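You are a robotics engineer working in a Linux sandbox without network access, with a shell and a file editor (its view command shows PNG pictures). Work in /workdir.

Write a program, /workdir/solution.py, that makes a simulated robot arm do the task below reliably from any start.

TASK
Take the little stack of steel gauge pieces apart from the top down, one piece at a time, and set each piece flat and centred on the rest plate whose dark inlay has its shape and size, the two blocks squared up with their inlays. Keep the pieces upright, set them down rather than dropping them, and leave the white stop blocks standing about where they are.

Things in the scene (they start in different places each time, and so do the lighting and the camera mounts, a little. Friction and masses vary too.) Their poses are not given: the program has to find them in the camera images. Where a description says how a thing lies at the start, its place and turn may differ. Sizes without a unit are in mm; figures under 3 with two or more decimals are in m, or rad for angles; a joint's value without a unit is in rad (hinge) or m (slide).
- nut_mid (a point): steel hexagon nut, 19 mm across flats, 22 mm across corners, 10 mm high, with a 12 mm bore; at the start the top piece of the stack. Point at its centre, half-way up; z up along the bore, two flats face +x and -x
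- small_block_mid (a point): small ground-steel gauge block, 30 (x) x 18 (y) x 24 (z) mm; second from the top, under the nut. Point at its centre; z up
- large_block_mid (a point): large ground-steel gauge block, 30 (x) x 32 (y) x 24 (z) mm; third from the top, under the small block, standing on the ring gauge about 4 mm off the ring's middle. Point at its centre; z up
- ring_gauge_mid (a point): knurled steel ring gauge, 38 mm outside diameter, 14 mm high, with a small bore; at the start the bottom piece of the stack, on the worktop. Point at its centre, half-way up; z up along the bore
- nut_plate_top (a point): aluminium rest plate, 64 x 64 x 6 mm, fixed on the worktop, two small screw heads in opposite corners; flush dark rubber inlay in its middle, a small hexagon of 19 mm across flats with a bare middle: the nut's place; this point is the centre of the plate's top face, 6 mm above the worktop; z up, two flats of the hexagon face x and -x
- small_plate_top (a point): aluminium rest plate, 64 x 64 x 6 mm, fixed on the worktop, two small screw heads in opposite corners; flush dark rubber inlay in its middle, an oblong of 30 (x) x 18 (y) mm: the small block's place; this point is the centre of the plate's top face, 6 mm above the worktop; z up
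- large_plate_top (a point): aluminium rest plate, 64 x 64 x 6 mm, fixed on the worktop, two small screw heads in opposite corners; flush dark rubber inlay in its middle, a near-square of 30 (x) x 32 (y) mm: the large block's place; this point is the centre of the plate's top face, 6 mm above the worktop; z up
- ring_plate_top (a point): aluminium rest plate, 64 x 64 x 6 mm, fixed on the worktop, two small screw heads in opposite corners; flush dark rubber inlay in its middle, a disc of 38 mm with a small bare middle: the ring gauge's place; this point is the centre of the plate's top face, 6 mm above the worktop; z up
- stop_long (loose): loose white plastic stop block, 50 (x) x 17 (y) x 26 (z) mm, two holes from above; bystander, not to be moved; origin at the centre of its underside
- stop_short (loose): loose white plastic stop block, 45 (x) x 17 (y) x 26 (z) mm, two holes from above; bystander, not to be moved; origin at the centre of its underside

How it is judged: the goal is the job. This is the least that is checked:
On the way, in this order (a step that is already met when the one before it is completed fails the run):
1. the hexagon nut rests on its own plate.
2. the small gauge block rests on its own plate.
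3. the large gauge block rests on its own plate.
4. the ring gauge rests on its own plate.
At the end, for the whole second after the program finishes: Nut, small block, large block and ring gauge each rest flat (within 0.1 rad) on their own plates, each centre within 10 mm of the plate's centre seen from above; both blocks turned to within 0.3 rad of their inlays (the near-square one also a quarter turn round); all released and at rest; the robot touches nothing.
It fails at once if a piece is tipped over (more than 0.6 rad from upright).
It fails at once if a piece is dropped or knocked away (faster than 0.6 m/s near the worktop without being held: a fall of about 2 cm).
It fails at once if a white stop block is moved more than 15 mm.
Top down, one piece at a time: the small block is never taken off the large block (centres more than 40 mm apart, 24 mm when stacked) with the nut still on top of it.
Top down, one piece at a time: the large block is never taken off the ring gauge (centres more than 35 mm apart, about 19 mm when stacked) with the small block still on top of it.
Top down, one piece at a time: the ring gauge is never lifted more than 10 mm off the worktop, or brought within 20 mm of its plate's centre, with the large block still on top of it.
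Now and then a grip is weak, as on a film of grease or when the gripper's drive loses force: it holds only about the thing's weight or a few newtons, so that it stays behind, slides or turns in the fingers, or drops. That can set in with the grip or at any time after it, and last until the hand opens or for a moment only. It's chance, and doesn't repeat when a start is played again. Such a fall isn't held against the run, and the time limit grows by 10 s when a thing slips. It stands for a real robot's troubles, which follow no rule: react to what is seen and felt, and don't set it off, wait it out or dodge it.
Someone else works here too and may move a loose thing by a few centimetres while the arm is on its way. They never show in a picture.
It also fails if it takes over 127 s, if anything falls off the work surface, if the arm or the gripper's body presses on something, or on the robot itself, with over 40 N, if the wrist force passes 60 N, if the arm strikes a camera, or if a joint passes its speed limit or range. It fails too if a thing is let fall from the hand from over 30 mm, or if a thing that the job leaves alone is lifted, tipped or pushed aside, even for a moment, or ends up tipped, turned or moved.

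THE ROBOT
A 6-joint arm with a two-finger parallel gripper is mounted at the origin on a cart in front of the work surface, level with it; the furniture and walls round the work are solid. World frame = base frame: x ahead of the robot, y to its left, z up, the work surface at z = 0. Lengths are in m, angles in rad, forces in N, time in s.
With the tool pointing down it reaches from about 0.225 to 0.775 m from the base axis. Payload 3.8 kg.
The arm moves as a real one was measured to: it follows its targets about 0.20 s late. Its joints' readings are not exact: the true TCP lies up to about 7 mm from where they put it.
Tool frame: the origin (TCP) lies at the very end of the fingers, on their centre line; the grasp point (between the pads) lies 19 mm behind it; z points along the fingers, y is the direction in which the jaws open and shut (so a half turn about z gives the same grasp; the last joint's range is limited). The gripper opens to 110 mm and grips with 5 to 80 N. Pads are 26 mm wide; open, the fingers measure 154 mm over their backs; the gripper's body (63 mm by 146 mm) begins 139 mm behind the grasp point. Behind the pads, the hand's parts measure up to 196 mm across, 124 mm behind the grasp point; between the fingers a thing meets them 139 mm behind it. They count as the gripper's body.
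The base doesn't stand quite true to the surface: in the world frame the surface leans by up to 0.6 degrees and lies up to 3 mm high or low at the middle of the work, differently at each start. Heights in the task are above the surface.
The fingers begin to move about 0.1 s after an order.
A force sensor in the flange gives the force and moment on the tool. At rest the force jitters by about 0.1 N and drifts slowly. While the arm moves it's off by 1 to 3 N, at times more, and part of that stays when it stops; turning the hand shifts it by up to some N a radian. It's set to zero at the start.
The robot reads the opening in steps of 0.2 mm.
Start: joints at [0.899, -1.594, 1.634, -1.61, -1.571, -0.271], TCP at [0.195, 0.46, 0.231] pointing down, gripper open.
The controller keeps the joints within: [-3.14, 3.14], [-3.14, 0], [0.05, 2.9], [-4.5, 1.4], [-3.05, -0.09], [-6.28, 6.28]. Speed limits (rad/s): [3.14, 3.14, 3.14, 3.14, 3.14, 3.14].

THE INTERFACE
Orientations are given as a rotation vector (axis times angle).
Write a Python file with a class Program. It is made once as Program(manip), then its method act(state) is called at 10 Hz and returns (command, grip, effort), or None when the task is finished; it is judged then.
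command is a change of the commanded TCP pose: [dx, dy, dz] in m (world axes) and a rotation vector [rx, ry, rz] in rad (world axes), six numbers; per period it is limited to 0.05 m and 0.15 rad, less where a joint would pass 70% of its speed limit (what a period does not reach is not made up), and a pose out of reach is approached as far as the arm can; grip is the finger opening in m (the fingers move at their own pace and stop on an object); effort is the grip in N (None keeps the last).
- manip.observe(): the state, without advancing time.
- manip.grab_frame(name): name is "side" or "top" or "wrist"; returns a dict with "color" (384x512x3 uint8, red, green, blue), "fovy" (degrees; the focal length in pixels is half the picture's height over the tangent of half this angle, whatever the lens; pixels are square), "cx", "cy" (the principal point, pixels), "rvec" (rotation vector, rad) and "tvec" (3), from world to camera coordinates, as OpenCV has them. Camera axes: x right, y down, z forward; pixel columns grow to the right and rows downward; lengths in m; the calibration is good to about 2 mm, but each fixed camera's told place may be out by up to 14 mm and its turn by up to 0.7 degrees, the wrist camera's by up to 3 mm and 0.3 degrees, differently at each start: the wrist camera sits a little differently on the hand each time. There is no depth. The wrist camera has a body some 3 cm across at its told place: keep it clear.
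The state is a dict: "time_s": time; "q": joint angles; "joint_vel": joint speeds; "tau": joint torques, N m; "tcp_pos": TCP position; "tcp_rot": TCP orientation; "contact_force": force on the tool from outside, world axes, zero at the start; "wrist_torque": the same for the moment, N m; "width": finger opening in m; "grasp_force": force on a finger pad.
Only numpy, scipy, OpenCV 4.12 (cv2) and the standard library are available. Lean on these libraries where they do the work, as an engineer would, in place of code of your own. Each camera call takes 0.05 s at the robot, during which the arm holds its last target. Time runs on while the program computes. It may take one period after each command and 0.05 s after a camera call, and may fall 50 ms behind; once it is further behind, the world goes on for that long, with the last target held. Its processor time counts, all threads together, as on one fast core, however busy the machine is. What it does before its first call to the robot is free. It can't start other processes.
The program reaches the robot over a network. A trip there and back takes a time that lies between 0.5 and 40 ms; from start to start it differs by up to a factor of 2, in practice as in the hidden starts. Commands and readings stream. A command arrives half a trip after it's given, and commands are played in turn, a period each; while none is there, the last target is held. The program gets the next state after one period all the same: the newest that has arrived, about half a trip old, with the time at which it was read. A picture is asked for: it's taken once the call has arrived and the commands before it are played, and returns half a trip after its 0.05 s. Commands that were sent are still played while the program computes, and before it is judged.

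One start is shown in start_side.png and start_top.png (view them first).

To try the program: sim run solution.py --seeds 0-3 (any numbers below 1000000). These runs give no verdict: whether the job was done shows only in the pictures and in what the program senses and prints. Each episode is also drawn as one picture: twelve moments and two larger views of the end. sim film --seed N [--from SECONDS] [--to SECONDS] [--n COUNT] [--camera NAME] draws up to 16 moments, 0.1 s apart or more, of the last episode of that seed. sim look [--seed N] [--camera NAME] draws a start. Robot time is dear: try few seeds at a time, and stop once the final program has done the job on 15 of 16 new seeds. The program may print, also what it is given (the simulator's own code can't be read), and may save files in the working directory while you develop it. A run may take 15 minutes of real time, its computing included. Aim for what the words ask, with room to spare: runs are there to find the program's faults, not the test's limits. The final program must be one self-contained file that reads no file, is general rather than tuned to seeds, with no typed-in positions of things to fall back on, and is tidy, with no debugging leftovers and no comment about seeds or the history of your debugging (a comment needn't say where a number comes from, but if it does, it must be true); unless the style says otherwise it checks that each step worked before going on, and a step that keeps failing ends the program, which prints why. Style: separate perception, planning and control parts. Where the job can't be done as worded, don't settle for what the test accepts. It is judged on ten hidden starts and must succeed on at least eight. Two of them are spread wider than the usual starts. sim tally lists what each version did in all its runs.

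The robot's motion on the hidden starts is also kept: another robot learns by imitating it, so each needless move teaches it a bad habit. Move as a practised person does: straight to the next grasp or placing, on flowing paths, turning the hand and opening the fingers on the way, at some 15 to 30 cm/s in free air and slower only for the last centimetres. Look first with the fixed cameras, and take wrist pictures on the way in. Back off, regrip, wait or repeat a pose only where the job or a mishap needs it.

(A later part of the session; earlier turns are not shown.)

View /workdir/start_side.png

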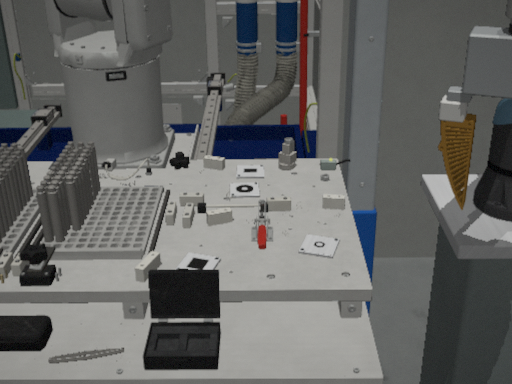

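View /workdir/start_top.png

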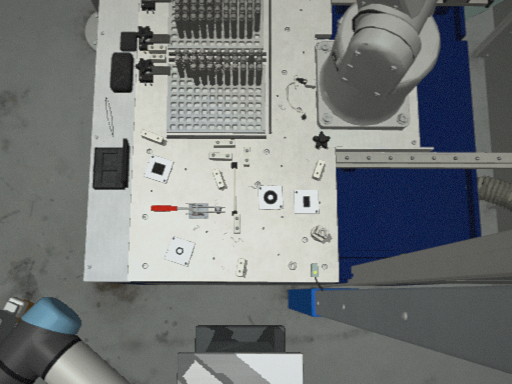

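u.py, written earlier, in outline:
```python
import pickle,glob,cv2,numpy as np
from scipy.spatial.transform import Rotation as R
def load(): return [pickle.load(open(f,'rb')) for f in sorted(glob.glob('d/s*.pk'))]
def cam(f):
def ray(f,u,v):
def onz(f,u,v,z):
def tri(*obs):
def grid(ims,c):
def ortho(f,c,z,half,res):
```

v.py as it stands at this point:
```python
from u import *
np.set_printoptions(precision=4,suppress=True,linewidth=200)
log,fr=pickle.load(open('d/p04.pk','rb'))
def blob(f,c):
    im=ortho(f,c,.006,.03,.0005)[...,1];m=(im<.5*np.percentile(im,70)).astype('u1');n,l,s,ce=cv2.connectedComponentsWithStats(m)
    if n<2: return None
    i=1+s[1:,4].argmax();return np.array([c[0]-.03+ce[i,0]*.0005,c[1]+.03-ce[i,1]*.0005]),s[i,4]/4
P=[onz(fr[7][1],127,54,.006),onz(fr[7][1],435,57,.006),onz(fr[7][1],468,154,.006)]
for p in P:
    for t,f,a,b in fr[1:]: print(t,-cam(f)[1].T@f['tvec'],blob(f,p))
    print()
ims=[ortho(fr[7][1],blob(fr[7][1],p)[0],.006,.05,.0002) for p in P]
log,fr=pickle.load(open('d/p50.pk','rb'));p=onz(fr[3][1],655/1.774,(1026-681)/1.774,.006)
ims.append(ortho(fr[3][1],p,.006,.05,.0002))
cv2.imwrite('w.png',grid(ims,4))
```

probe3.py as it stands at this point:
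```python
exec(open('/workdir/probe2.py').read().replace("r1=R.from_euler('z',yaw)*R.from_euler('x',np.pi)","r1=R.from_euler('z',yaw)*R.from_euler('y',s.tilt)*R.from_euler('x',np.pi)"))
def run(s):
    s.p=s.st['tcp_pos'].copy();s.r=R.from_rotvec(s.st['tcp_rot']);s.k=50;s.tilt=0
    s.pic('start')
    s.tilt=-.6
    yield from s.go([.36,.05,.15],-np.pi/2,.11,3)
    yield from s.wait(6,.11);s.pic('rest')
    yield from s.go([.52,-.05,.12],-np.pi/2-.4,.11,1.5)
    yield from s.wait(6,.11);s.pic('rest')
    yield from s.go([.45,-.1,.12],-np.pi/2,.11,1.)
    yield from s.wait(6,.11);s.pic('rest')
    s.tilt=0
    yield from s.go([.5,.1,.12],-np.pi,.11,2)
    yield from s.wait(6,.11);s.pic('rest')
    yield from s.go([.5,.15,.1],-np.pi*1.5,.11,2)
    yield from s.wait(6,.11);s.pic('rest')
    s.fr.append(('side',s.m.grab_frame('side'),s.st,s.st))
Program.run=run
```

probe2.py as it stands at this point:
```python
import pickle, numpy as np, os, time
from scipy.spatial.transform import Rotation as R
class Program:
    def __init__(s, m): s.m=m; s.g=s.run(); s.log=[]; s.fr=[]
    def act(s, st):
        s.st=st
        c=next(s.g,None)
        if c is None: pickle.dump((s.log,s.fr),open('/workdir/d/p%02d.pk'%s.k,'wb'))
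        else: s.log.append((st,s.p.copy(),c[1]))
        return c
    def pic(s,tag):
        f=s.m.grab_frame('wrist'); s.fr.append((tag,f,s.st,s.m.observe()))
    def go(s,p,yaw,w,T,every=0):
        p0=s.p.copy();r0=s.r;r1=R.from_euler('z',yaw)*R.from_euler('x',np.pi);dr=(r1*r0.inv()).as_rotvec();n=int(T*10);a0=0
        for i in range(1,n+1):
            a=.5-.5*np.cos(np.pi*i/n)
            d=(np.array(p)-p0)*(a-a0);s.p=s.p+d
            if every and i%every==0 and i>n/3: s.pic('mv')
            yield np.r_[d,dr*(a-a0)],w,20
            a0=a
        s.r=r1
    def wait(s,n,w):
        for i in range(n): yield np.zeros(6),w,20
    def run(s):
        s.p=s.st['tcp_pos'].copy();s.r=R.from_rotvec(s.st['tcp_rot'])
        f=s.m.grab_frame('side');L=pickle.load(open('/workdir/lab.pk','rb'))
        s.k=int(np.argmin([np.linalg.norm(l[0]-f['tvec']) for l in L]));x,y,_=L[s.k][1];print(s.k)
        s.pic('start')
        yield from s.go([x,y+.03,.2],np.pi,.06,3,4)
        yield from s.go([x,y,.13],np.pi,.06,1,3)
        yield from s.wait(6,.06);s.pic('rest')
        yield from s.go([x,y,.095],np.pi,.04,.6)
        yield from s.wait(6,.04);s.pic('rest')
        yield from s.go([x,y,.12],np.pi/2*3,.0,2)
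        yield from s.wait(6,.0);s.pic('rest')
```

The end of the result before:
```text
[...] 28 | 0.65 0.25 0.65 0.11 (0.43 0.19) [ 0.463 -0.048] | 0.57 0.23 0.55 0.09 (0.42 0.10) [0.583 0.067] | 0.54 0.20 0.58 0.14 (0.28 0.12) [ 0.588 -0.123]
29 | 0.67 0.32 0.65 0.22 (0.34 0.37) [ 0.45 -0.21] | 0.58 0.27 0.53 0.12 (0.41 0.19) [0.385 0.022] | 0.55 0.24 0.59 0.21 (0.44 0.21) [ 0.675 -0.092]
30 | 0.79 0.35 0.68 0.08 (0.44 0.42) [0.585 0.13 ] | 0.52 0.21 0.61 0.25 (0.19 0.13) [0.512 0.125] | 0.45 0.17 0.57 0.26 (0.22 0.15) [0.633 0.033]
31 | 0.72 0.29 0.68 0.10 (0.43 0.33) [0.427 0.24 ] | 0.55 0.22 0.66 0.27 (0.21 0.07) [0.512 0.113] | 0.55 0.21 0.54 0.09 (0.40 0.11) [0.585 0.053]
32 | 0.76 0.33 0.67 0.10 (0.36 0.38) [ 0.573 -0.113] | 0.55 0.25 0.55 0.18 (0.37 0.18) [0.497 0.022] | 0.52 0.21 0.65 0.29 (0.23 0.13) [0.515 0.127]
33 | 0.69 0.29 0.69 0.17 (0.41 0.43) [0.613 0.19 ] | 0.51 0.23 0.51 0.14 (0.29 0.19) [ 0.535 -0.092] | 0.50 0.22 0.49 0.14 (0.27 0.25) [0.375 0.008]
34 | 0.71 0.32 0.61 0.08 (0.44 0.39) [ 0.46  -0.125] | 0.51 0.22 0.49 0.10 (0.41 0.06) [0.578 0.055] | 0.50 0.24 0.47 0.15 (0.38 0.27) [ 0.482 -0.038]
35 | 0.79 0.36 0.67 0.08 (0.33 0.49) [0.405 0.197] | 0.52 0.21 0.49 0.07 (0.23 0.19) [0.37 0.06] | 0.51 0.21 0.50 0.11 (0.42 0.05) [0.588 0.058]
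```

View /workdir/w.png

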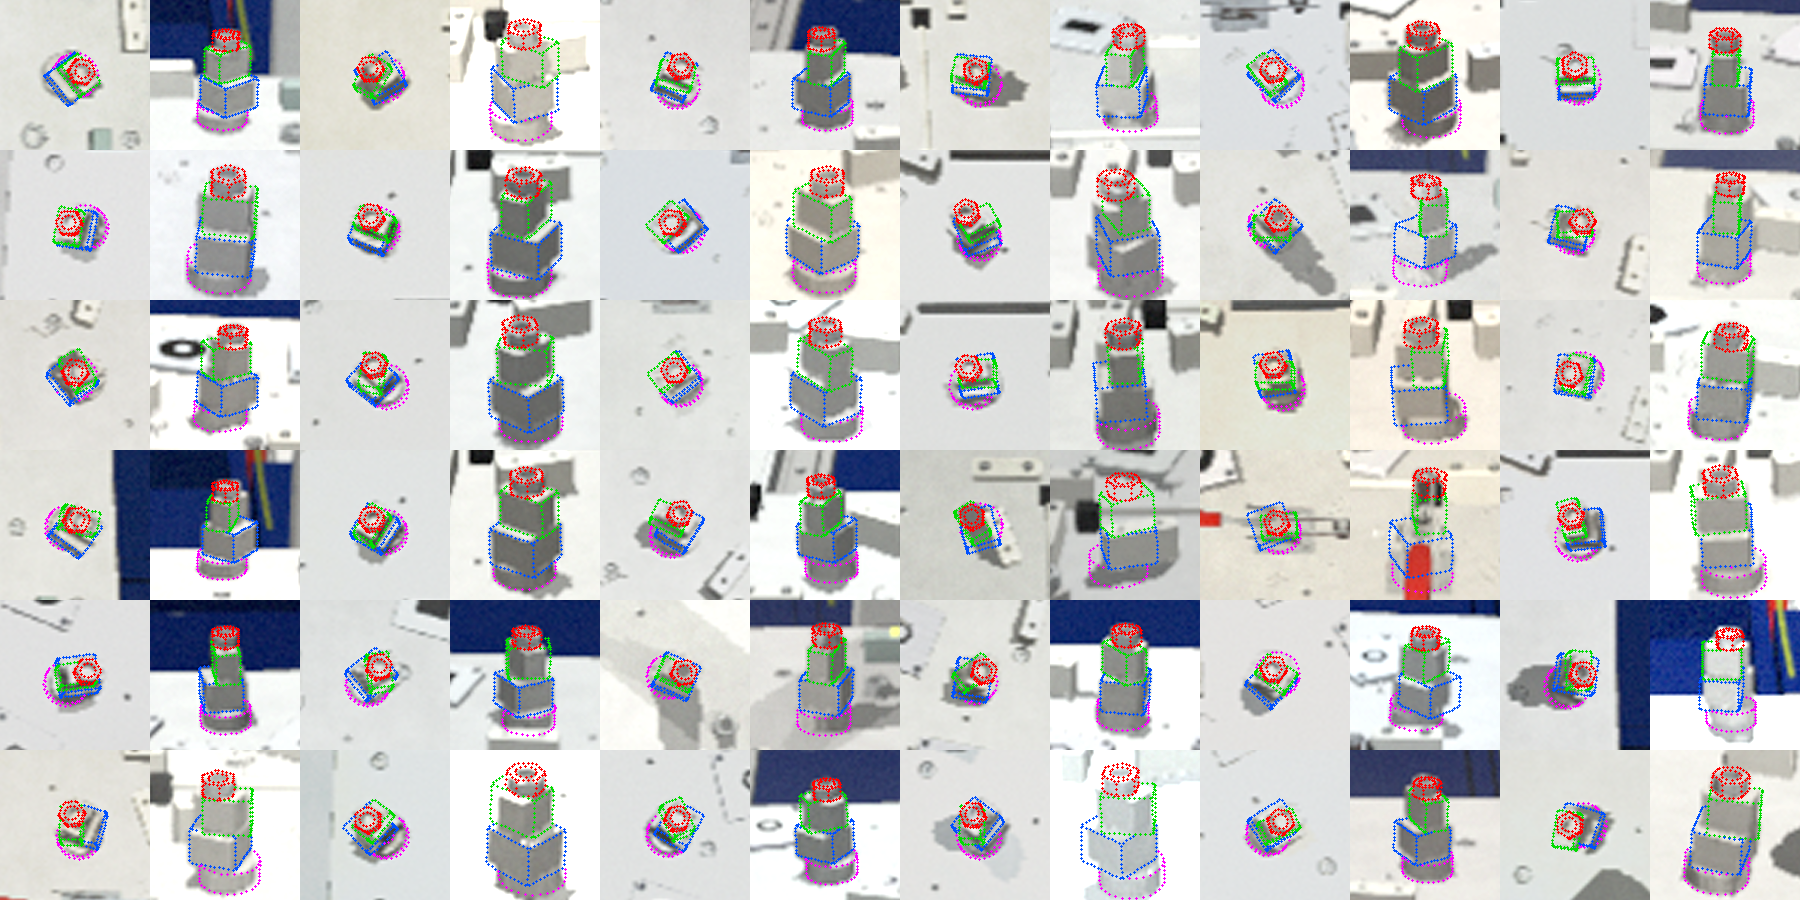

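```bash
cd /workdir; cat > v.py <<'E'
from u import *
D=load()
ims=[]
for k in (21,22,10,26):
    d=D[k];ims+=[cv2.resize(d['top']['color'][110:310,90:390],None,fx=3,fy=3,interpolation=cv2.INTER_CUBIC),cv2.resize(d['side']['color'][115:315,100:400],None,fx=3,fy=3,interpolation=cv2.INTER_CUBIC)]
cv2.imwrite('w.png',grid(ims,2))
E
python3 v.py
```

View /workdir/w.png

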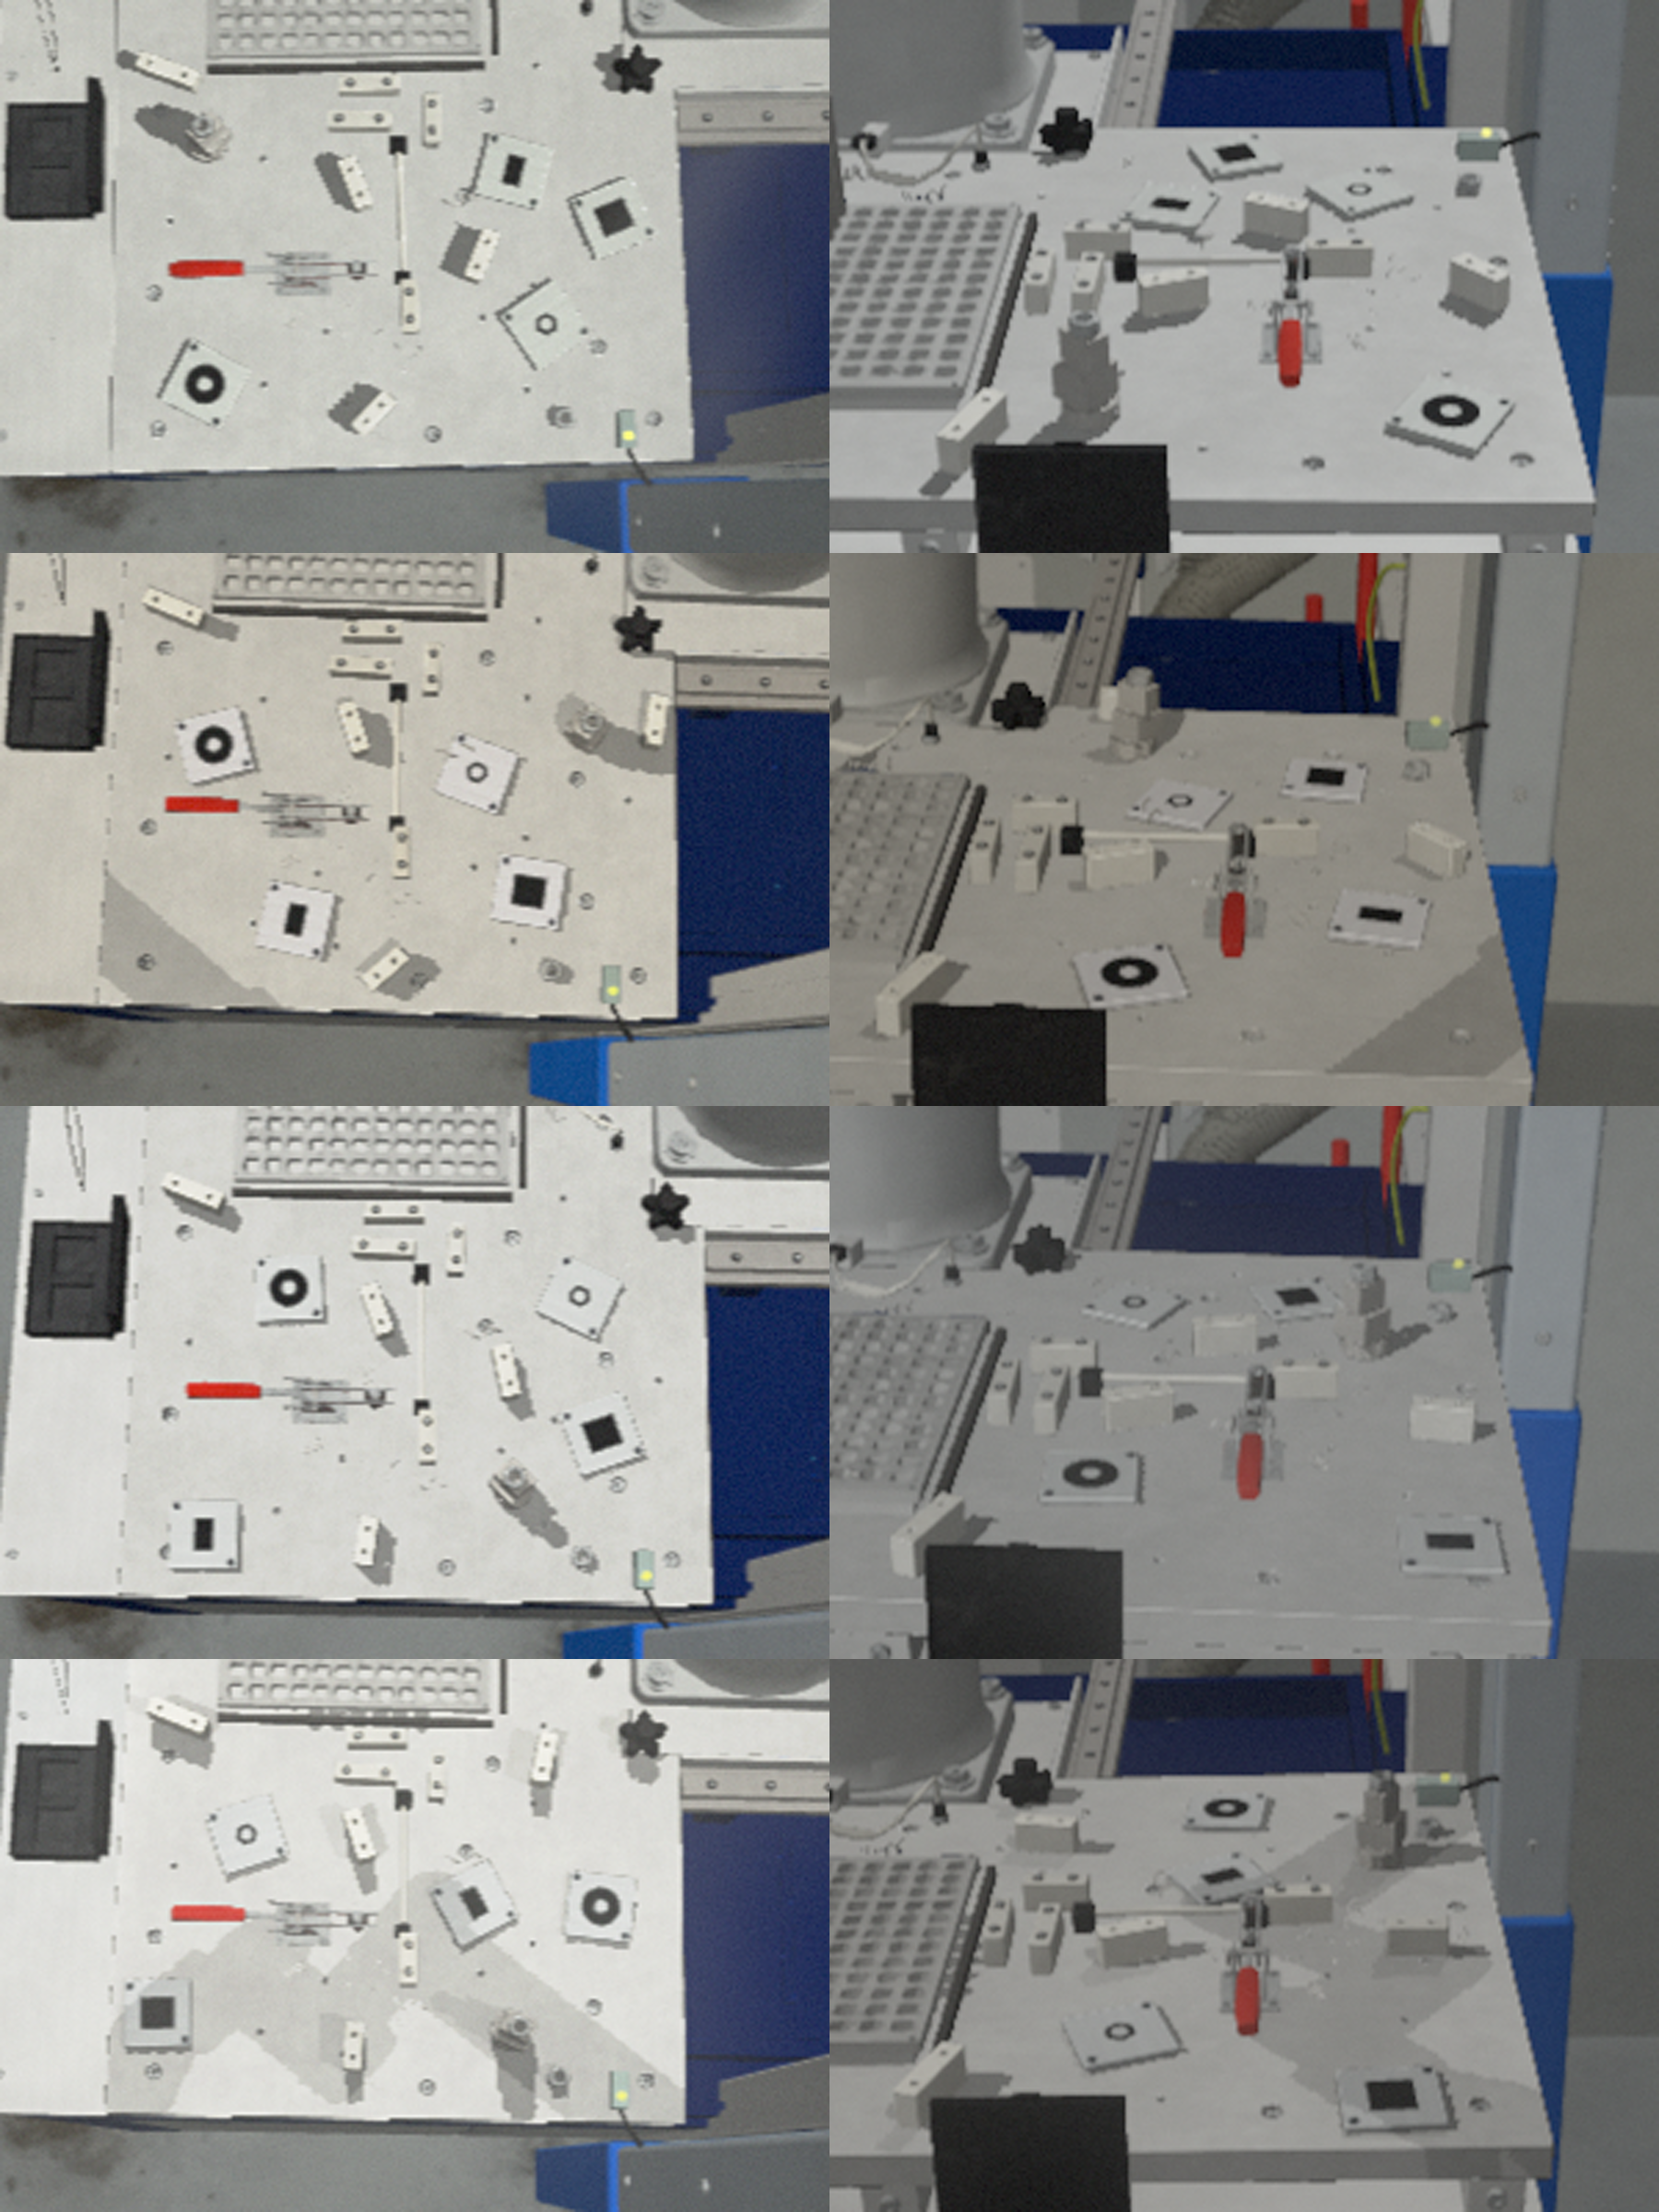

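```bash
cd /workdir; cat > probe4.py <<'E'
import pickle, numpy as np, os, sys
sys.path.insert(0,'/workdir')
from scipy.spatial.transform import Rotation as R
exec(open('/workdir/solution.py').read())
exec(open('/workdir/probe2.py').read())
def touch(s,name,zmin):
    yield from s.wait(5,0);f0=s.st['contact_force'][2]
    while s.p[2]>zmin and s.st['contact_force'][2]-f0<4:
        s.p=s.p+[0,0,-.0007];yield np.array([0,0,-.0007,0,0,0]),0,20
    print(name,'%.4f'%s.st['tcp_pos'][2],'cmd %.4f'%s.p[2],[(round(l[0]['tcp_pos'][2]*1e3,1),round(l[0]['contact_force'][2]-f0,1)) for l in s.log[-3:]],round(s.st['contact_force'][2]-f0,1))
    s.fr.append(('touch',name,s.st['tcp_pos'].copy(),s.st['contact_force'][2]-f0))
    s.p=s.p+[0,0,.003];yield np.array([0,0,.003,0,0,0]),0,20
def run(s):
    s.p=s.st['tcp_pos'].copy();s.r=R.from_rotvec(s.st['tcp_rot'])
    f=s.m.grab_frame('side');L=pickle.load(open('/workdir/lab.pk','rb'))
    k=int(np.argmin([np.linalg.norm(l[0]-f['tvec']) for l in L]));x,y,_=L[k][1];s.k=60+k;print(k)
    top=View(s.m.grab_frame('top'));top,side,pl=align_fixed_cameras(top,View(f),find_plates(top))
    s.pic('start');st=s.st
    sh=wrist_camera_shift(WristView(s.fr[0][1]),st['tcp_pos'],R.from_rotvec(st['tcp_rot']).as_matrix(),st['width'])
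    yield from s.go([x,y,.14],np.pi,.04,2.5,3)
    yield from s.go([x,y,.095],np.pi,.04,.7,3)
    yield from s.wait(3,.04);s.pic('rest')
    V=[WristView(f[1]).corrected(sh) for f in s.fr[-4:]]
    ev=StackEvidence(PIECES,0,Grid.around(L[k][1],30*MM,1.5*MM));m=[np.mean(a,0) for a in zip(*[ev.measure(v) for v in V])]
    B,_=fit_edges(ev.bodies(m,*peak(ev.axis_scores(m))),V,.004);print('est nut top %.4f'%B[0].top)
    yield from s.go([*B[0].pos[:2],B[0].top+.008],np.pi,0,.6)
    yield from touch(s,'nut',.055)
    yield from s.go([*s.p[:2],.1],np.pi,.04,.5)
    for pc,p in [a for a in pl.items() if a[1].pos[1]>-.07 and abs(a[1].pos[0]-.515)>.045][:2]:
        yield from s.go([*p.pos[:2],.09],np.pi,.04,1.8,3)
        yield from s.go([*p.pos[:2],.04],np.pi,.04,.7,3)
        yield from s.go([*p.pos[:2],.018],np.pi,0,.6)
        yield from touch(s,pc.name,-.01)
        yield from s.go([*s.p[:2],.1],np.pi,.04,.7)
    if k==7:
        yield from s.go([.516,.2,.09],np.pi,0,1.3)
        yield from s.go([.516,.2,.055],np.pi,0,.6);s.pic('handle')
        yield from touch(s,'handle',.02)
        yield from s.go([*s.p[:2],.07],np.pi,0,.7)
        yield from s.go([.516,.11,.065],np.pi,0,1)
        yield from touch(s,'clamp',.01)
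Program.run=run
E
sim run probe4.py --seeds 1,2,5,7; ls d | grep p
```

```text
seed 1: ran (14.58 s, 0.26 s of it while the program computed)
  peaks (forces smoothed over 0.04 s; joint_speed as a share of its limit): {'wrist_N': 10.93, 'joint_speed': 0.18}
  printed:
    1
    est nut top 0.0741
    nut 0.0755 cmd 0.0737 [(np.float64(77.2), np.float64(-0.4)), (np.float64(76.5), np.float64(0.7)), (np.float64(76.0), np.float64(3.9))] 6.9
    small block 0.0104 cmd 0.0089 [(np.float64(12.4), np.float64(0.1)), (np.float64(11.6), np.float64(0.4)), (np.float64(11.0), np.float64(0.2))] 7.4
seed 2: ran (20.48 s, 0.25 s of it while the program computed)
  peaks (forces smoothed over 0.04 s; joint_speed as a share of its limit): {'wrist_N': 15.6, 'joint_speed': 0.26}
  printed:
    3
    est nut top 0.0735
    nut 0.0754 cmd 0.0738 [(np.float64(77.2), np.float64(-0.2)), (np.float64(76.6), np.float64(-0.4)), (np.float64(76.0), np.float64(1.6))] 4.2
    large block 0.0091 cmd 0.0075 [(np.float64(11.0), np.float64(0.2)), (np.float64(10.3), np.float64(0.1)), (np.float64(9.6), np.float64(2.5))] 10.1
    ring gauge 0.0120 cmd 0.0103 [(np.float64(13.8), np.float64(0.7)), (np.float64(13.1), np.float64(0.7)), (np.float64(12.4), np.float64(2.4))] 7.9
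seed 5: ran (13.84 s, 0.22 s of it while the program computed)
  peaks (forces smoothed over 0.04 s; joint_speed as a share of its limit): {'wrist_N': 13.01, 'joint_speed': 0.21}
  printed:
    4
    est nut top 0.0693
    nut 0.0748 cmd 0.0731 [(np.float64(76.4), np.float64(-0.4)), (np.float64(75.8), np.float64(0.0)), (np.float64(75.2), np.float64(3.1))] 6.2
    small block 0.0113 cmd 0.0096 [(np.float64(13.0), np.float64(-0.3)), (np.float64(12.3), np.float64(-0.2)), (np.float64(11.7), np.float64(3.6))] 8.7
seed 7: stopped at 16.63 s: the force at the wrist passed 60 N (16.63 s, 0.22 s of it while the program computed)
  peaks (forces smoothed over 0.04 s; joint_speed as a share of its limit): {'wrist_N': 60.29, 'joint_speed': 0.18}
  printed:
    7
    est nut top 0.0841
    nut 0.0798 cmd 0.0781 [(np.float64(81.6), np.float64(0.2)), (np.float64(80.9), np.float64(0.4)), (np.float64(80.2), np.float64(1.3))] 5.1
    large block 0.0111 cmd 0.0096 [(np.float64(13.1), np.float64(0.4)), (np.float64(12.4), np.float64(0.3)), (np.float64(11.7), np.float64(1.1))] 8.3
    handle 0.0579 cmd 0.0536 [(np.float64(58.2), np.float64(-0.8)), (np.float64(58.1), np.float64(0.0)), (np.float64(58.1), np.float64(0.6))] 5.0
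seed 1 drawn, picture: /workdir/pics/film_45_1.png
seed 2 drawn, picture: /workdir/pics/film_45_2.png
seed 5 drawn, picture: /workdir/pics/film_45_5.png
seed 7 drawn, picture: /workdir/pics/film_45_7.png
4 run
p02.pk
p04.pk
p11.pk
p50.pk
p61.pk
p63.pk
p64.pk
s00_865.pk
s01_866.pk
s02_911.pk
s03_910.pk
s04_913.pk
s05_912.pk
s06_942.pk
s07_945.pk
s08_948.pk
s09_951.pk
s10_977.pk
s11_974.pk
s12_1425.pk
s13_1421.pk
s14_1424.pk
s15_1423.pk
s16_1457.pk
s17_1463.pk
s18_1460.pk
s19_1454.pk
s20_1489.pk
s21_1486.pk
s22_1495.pk
s23_1492.pk
s24_1518.pk
s25_1524.pk
s26_1521.pk
s27_1532.pk
s28_1552.pk
s29_1558.pk
s30_1555.pk
s31_1566.pk
s32_1585.pk
s33_1588.pk
s34_1591.pk
s35_1599.pk
```

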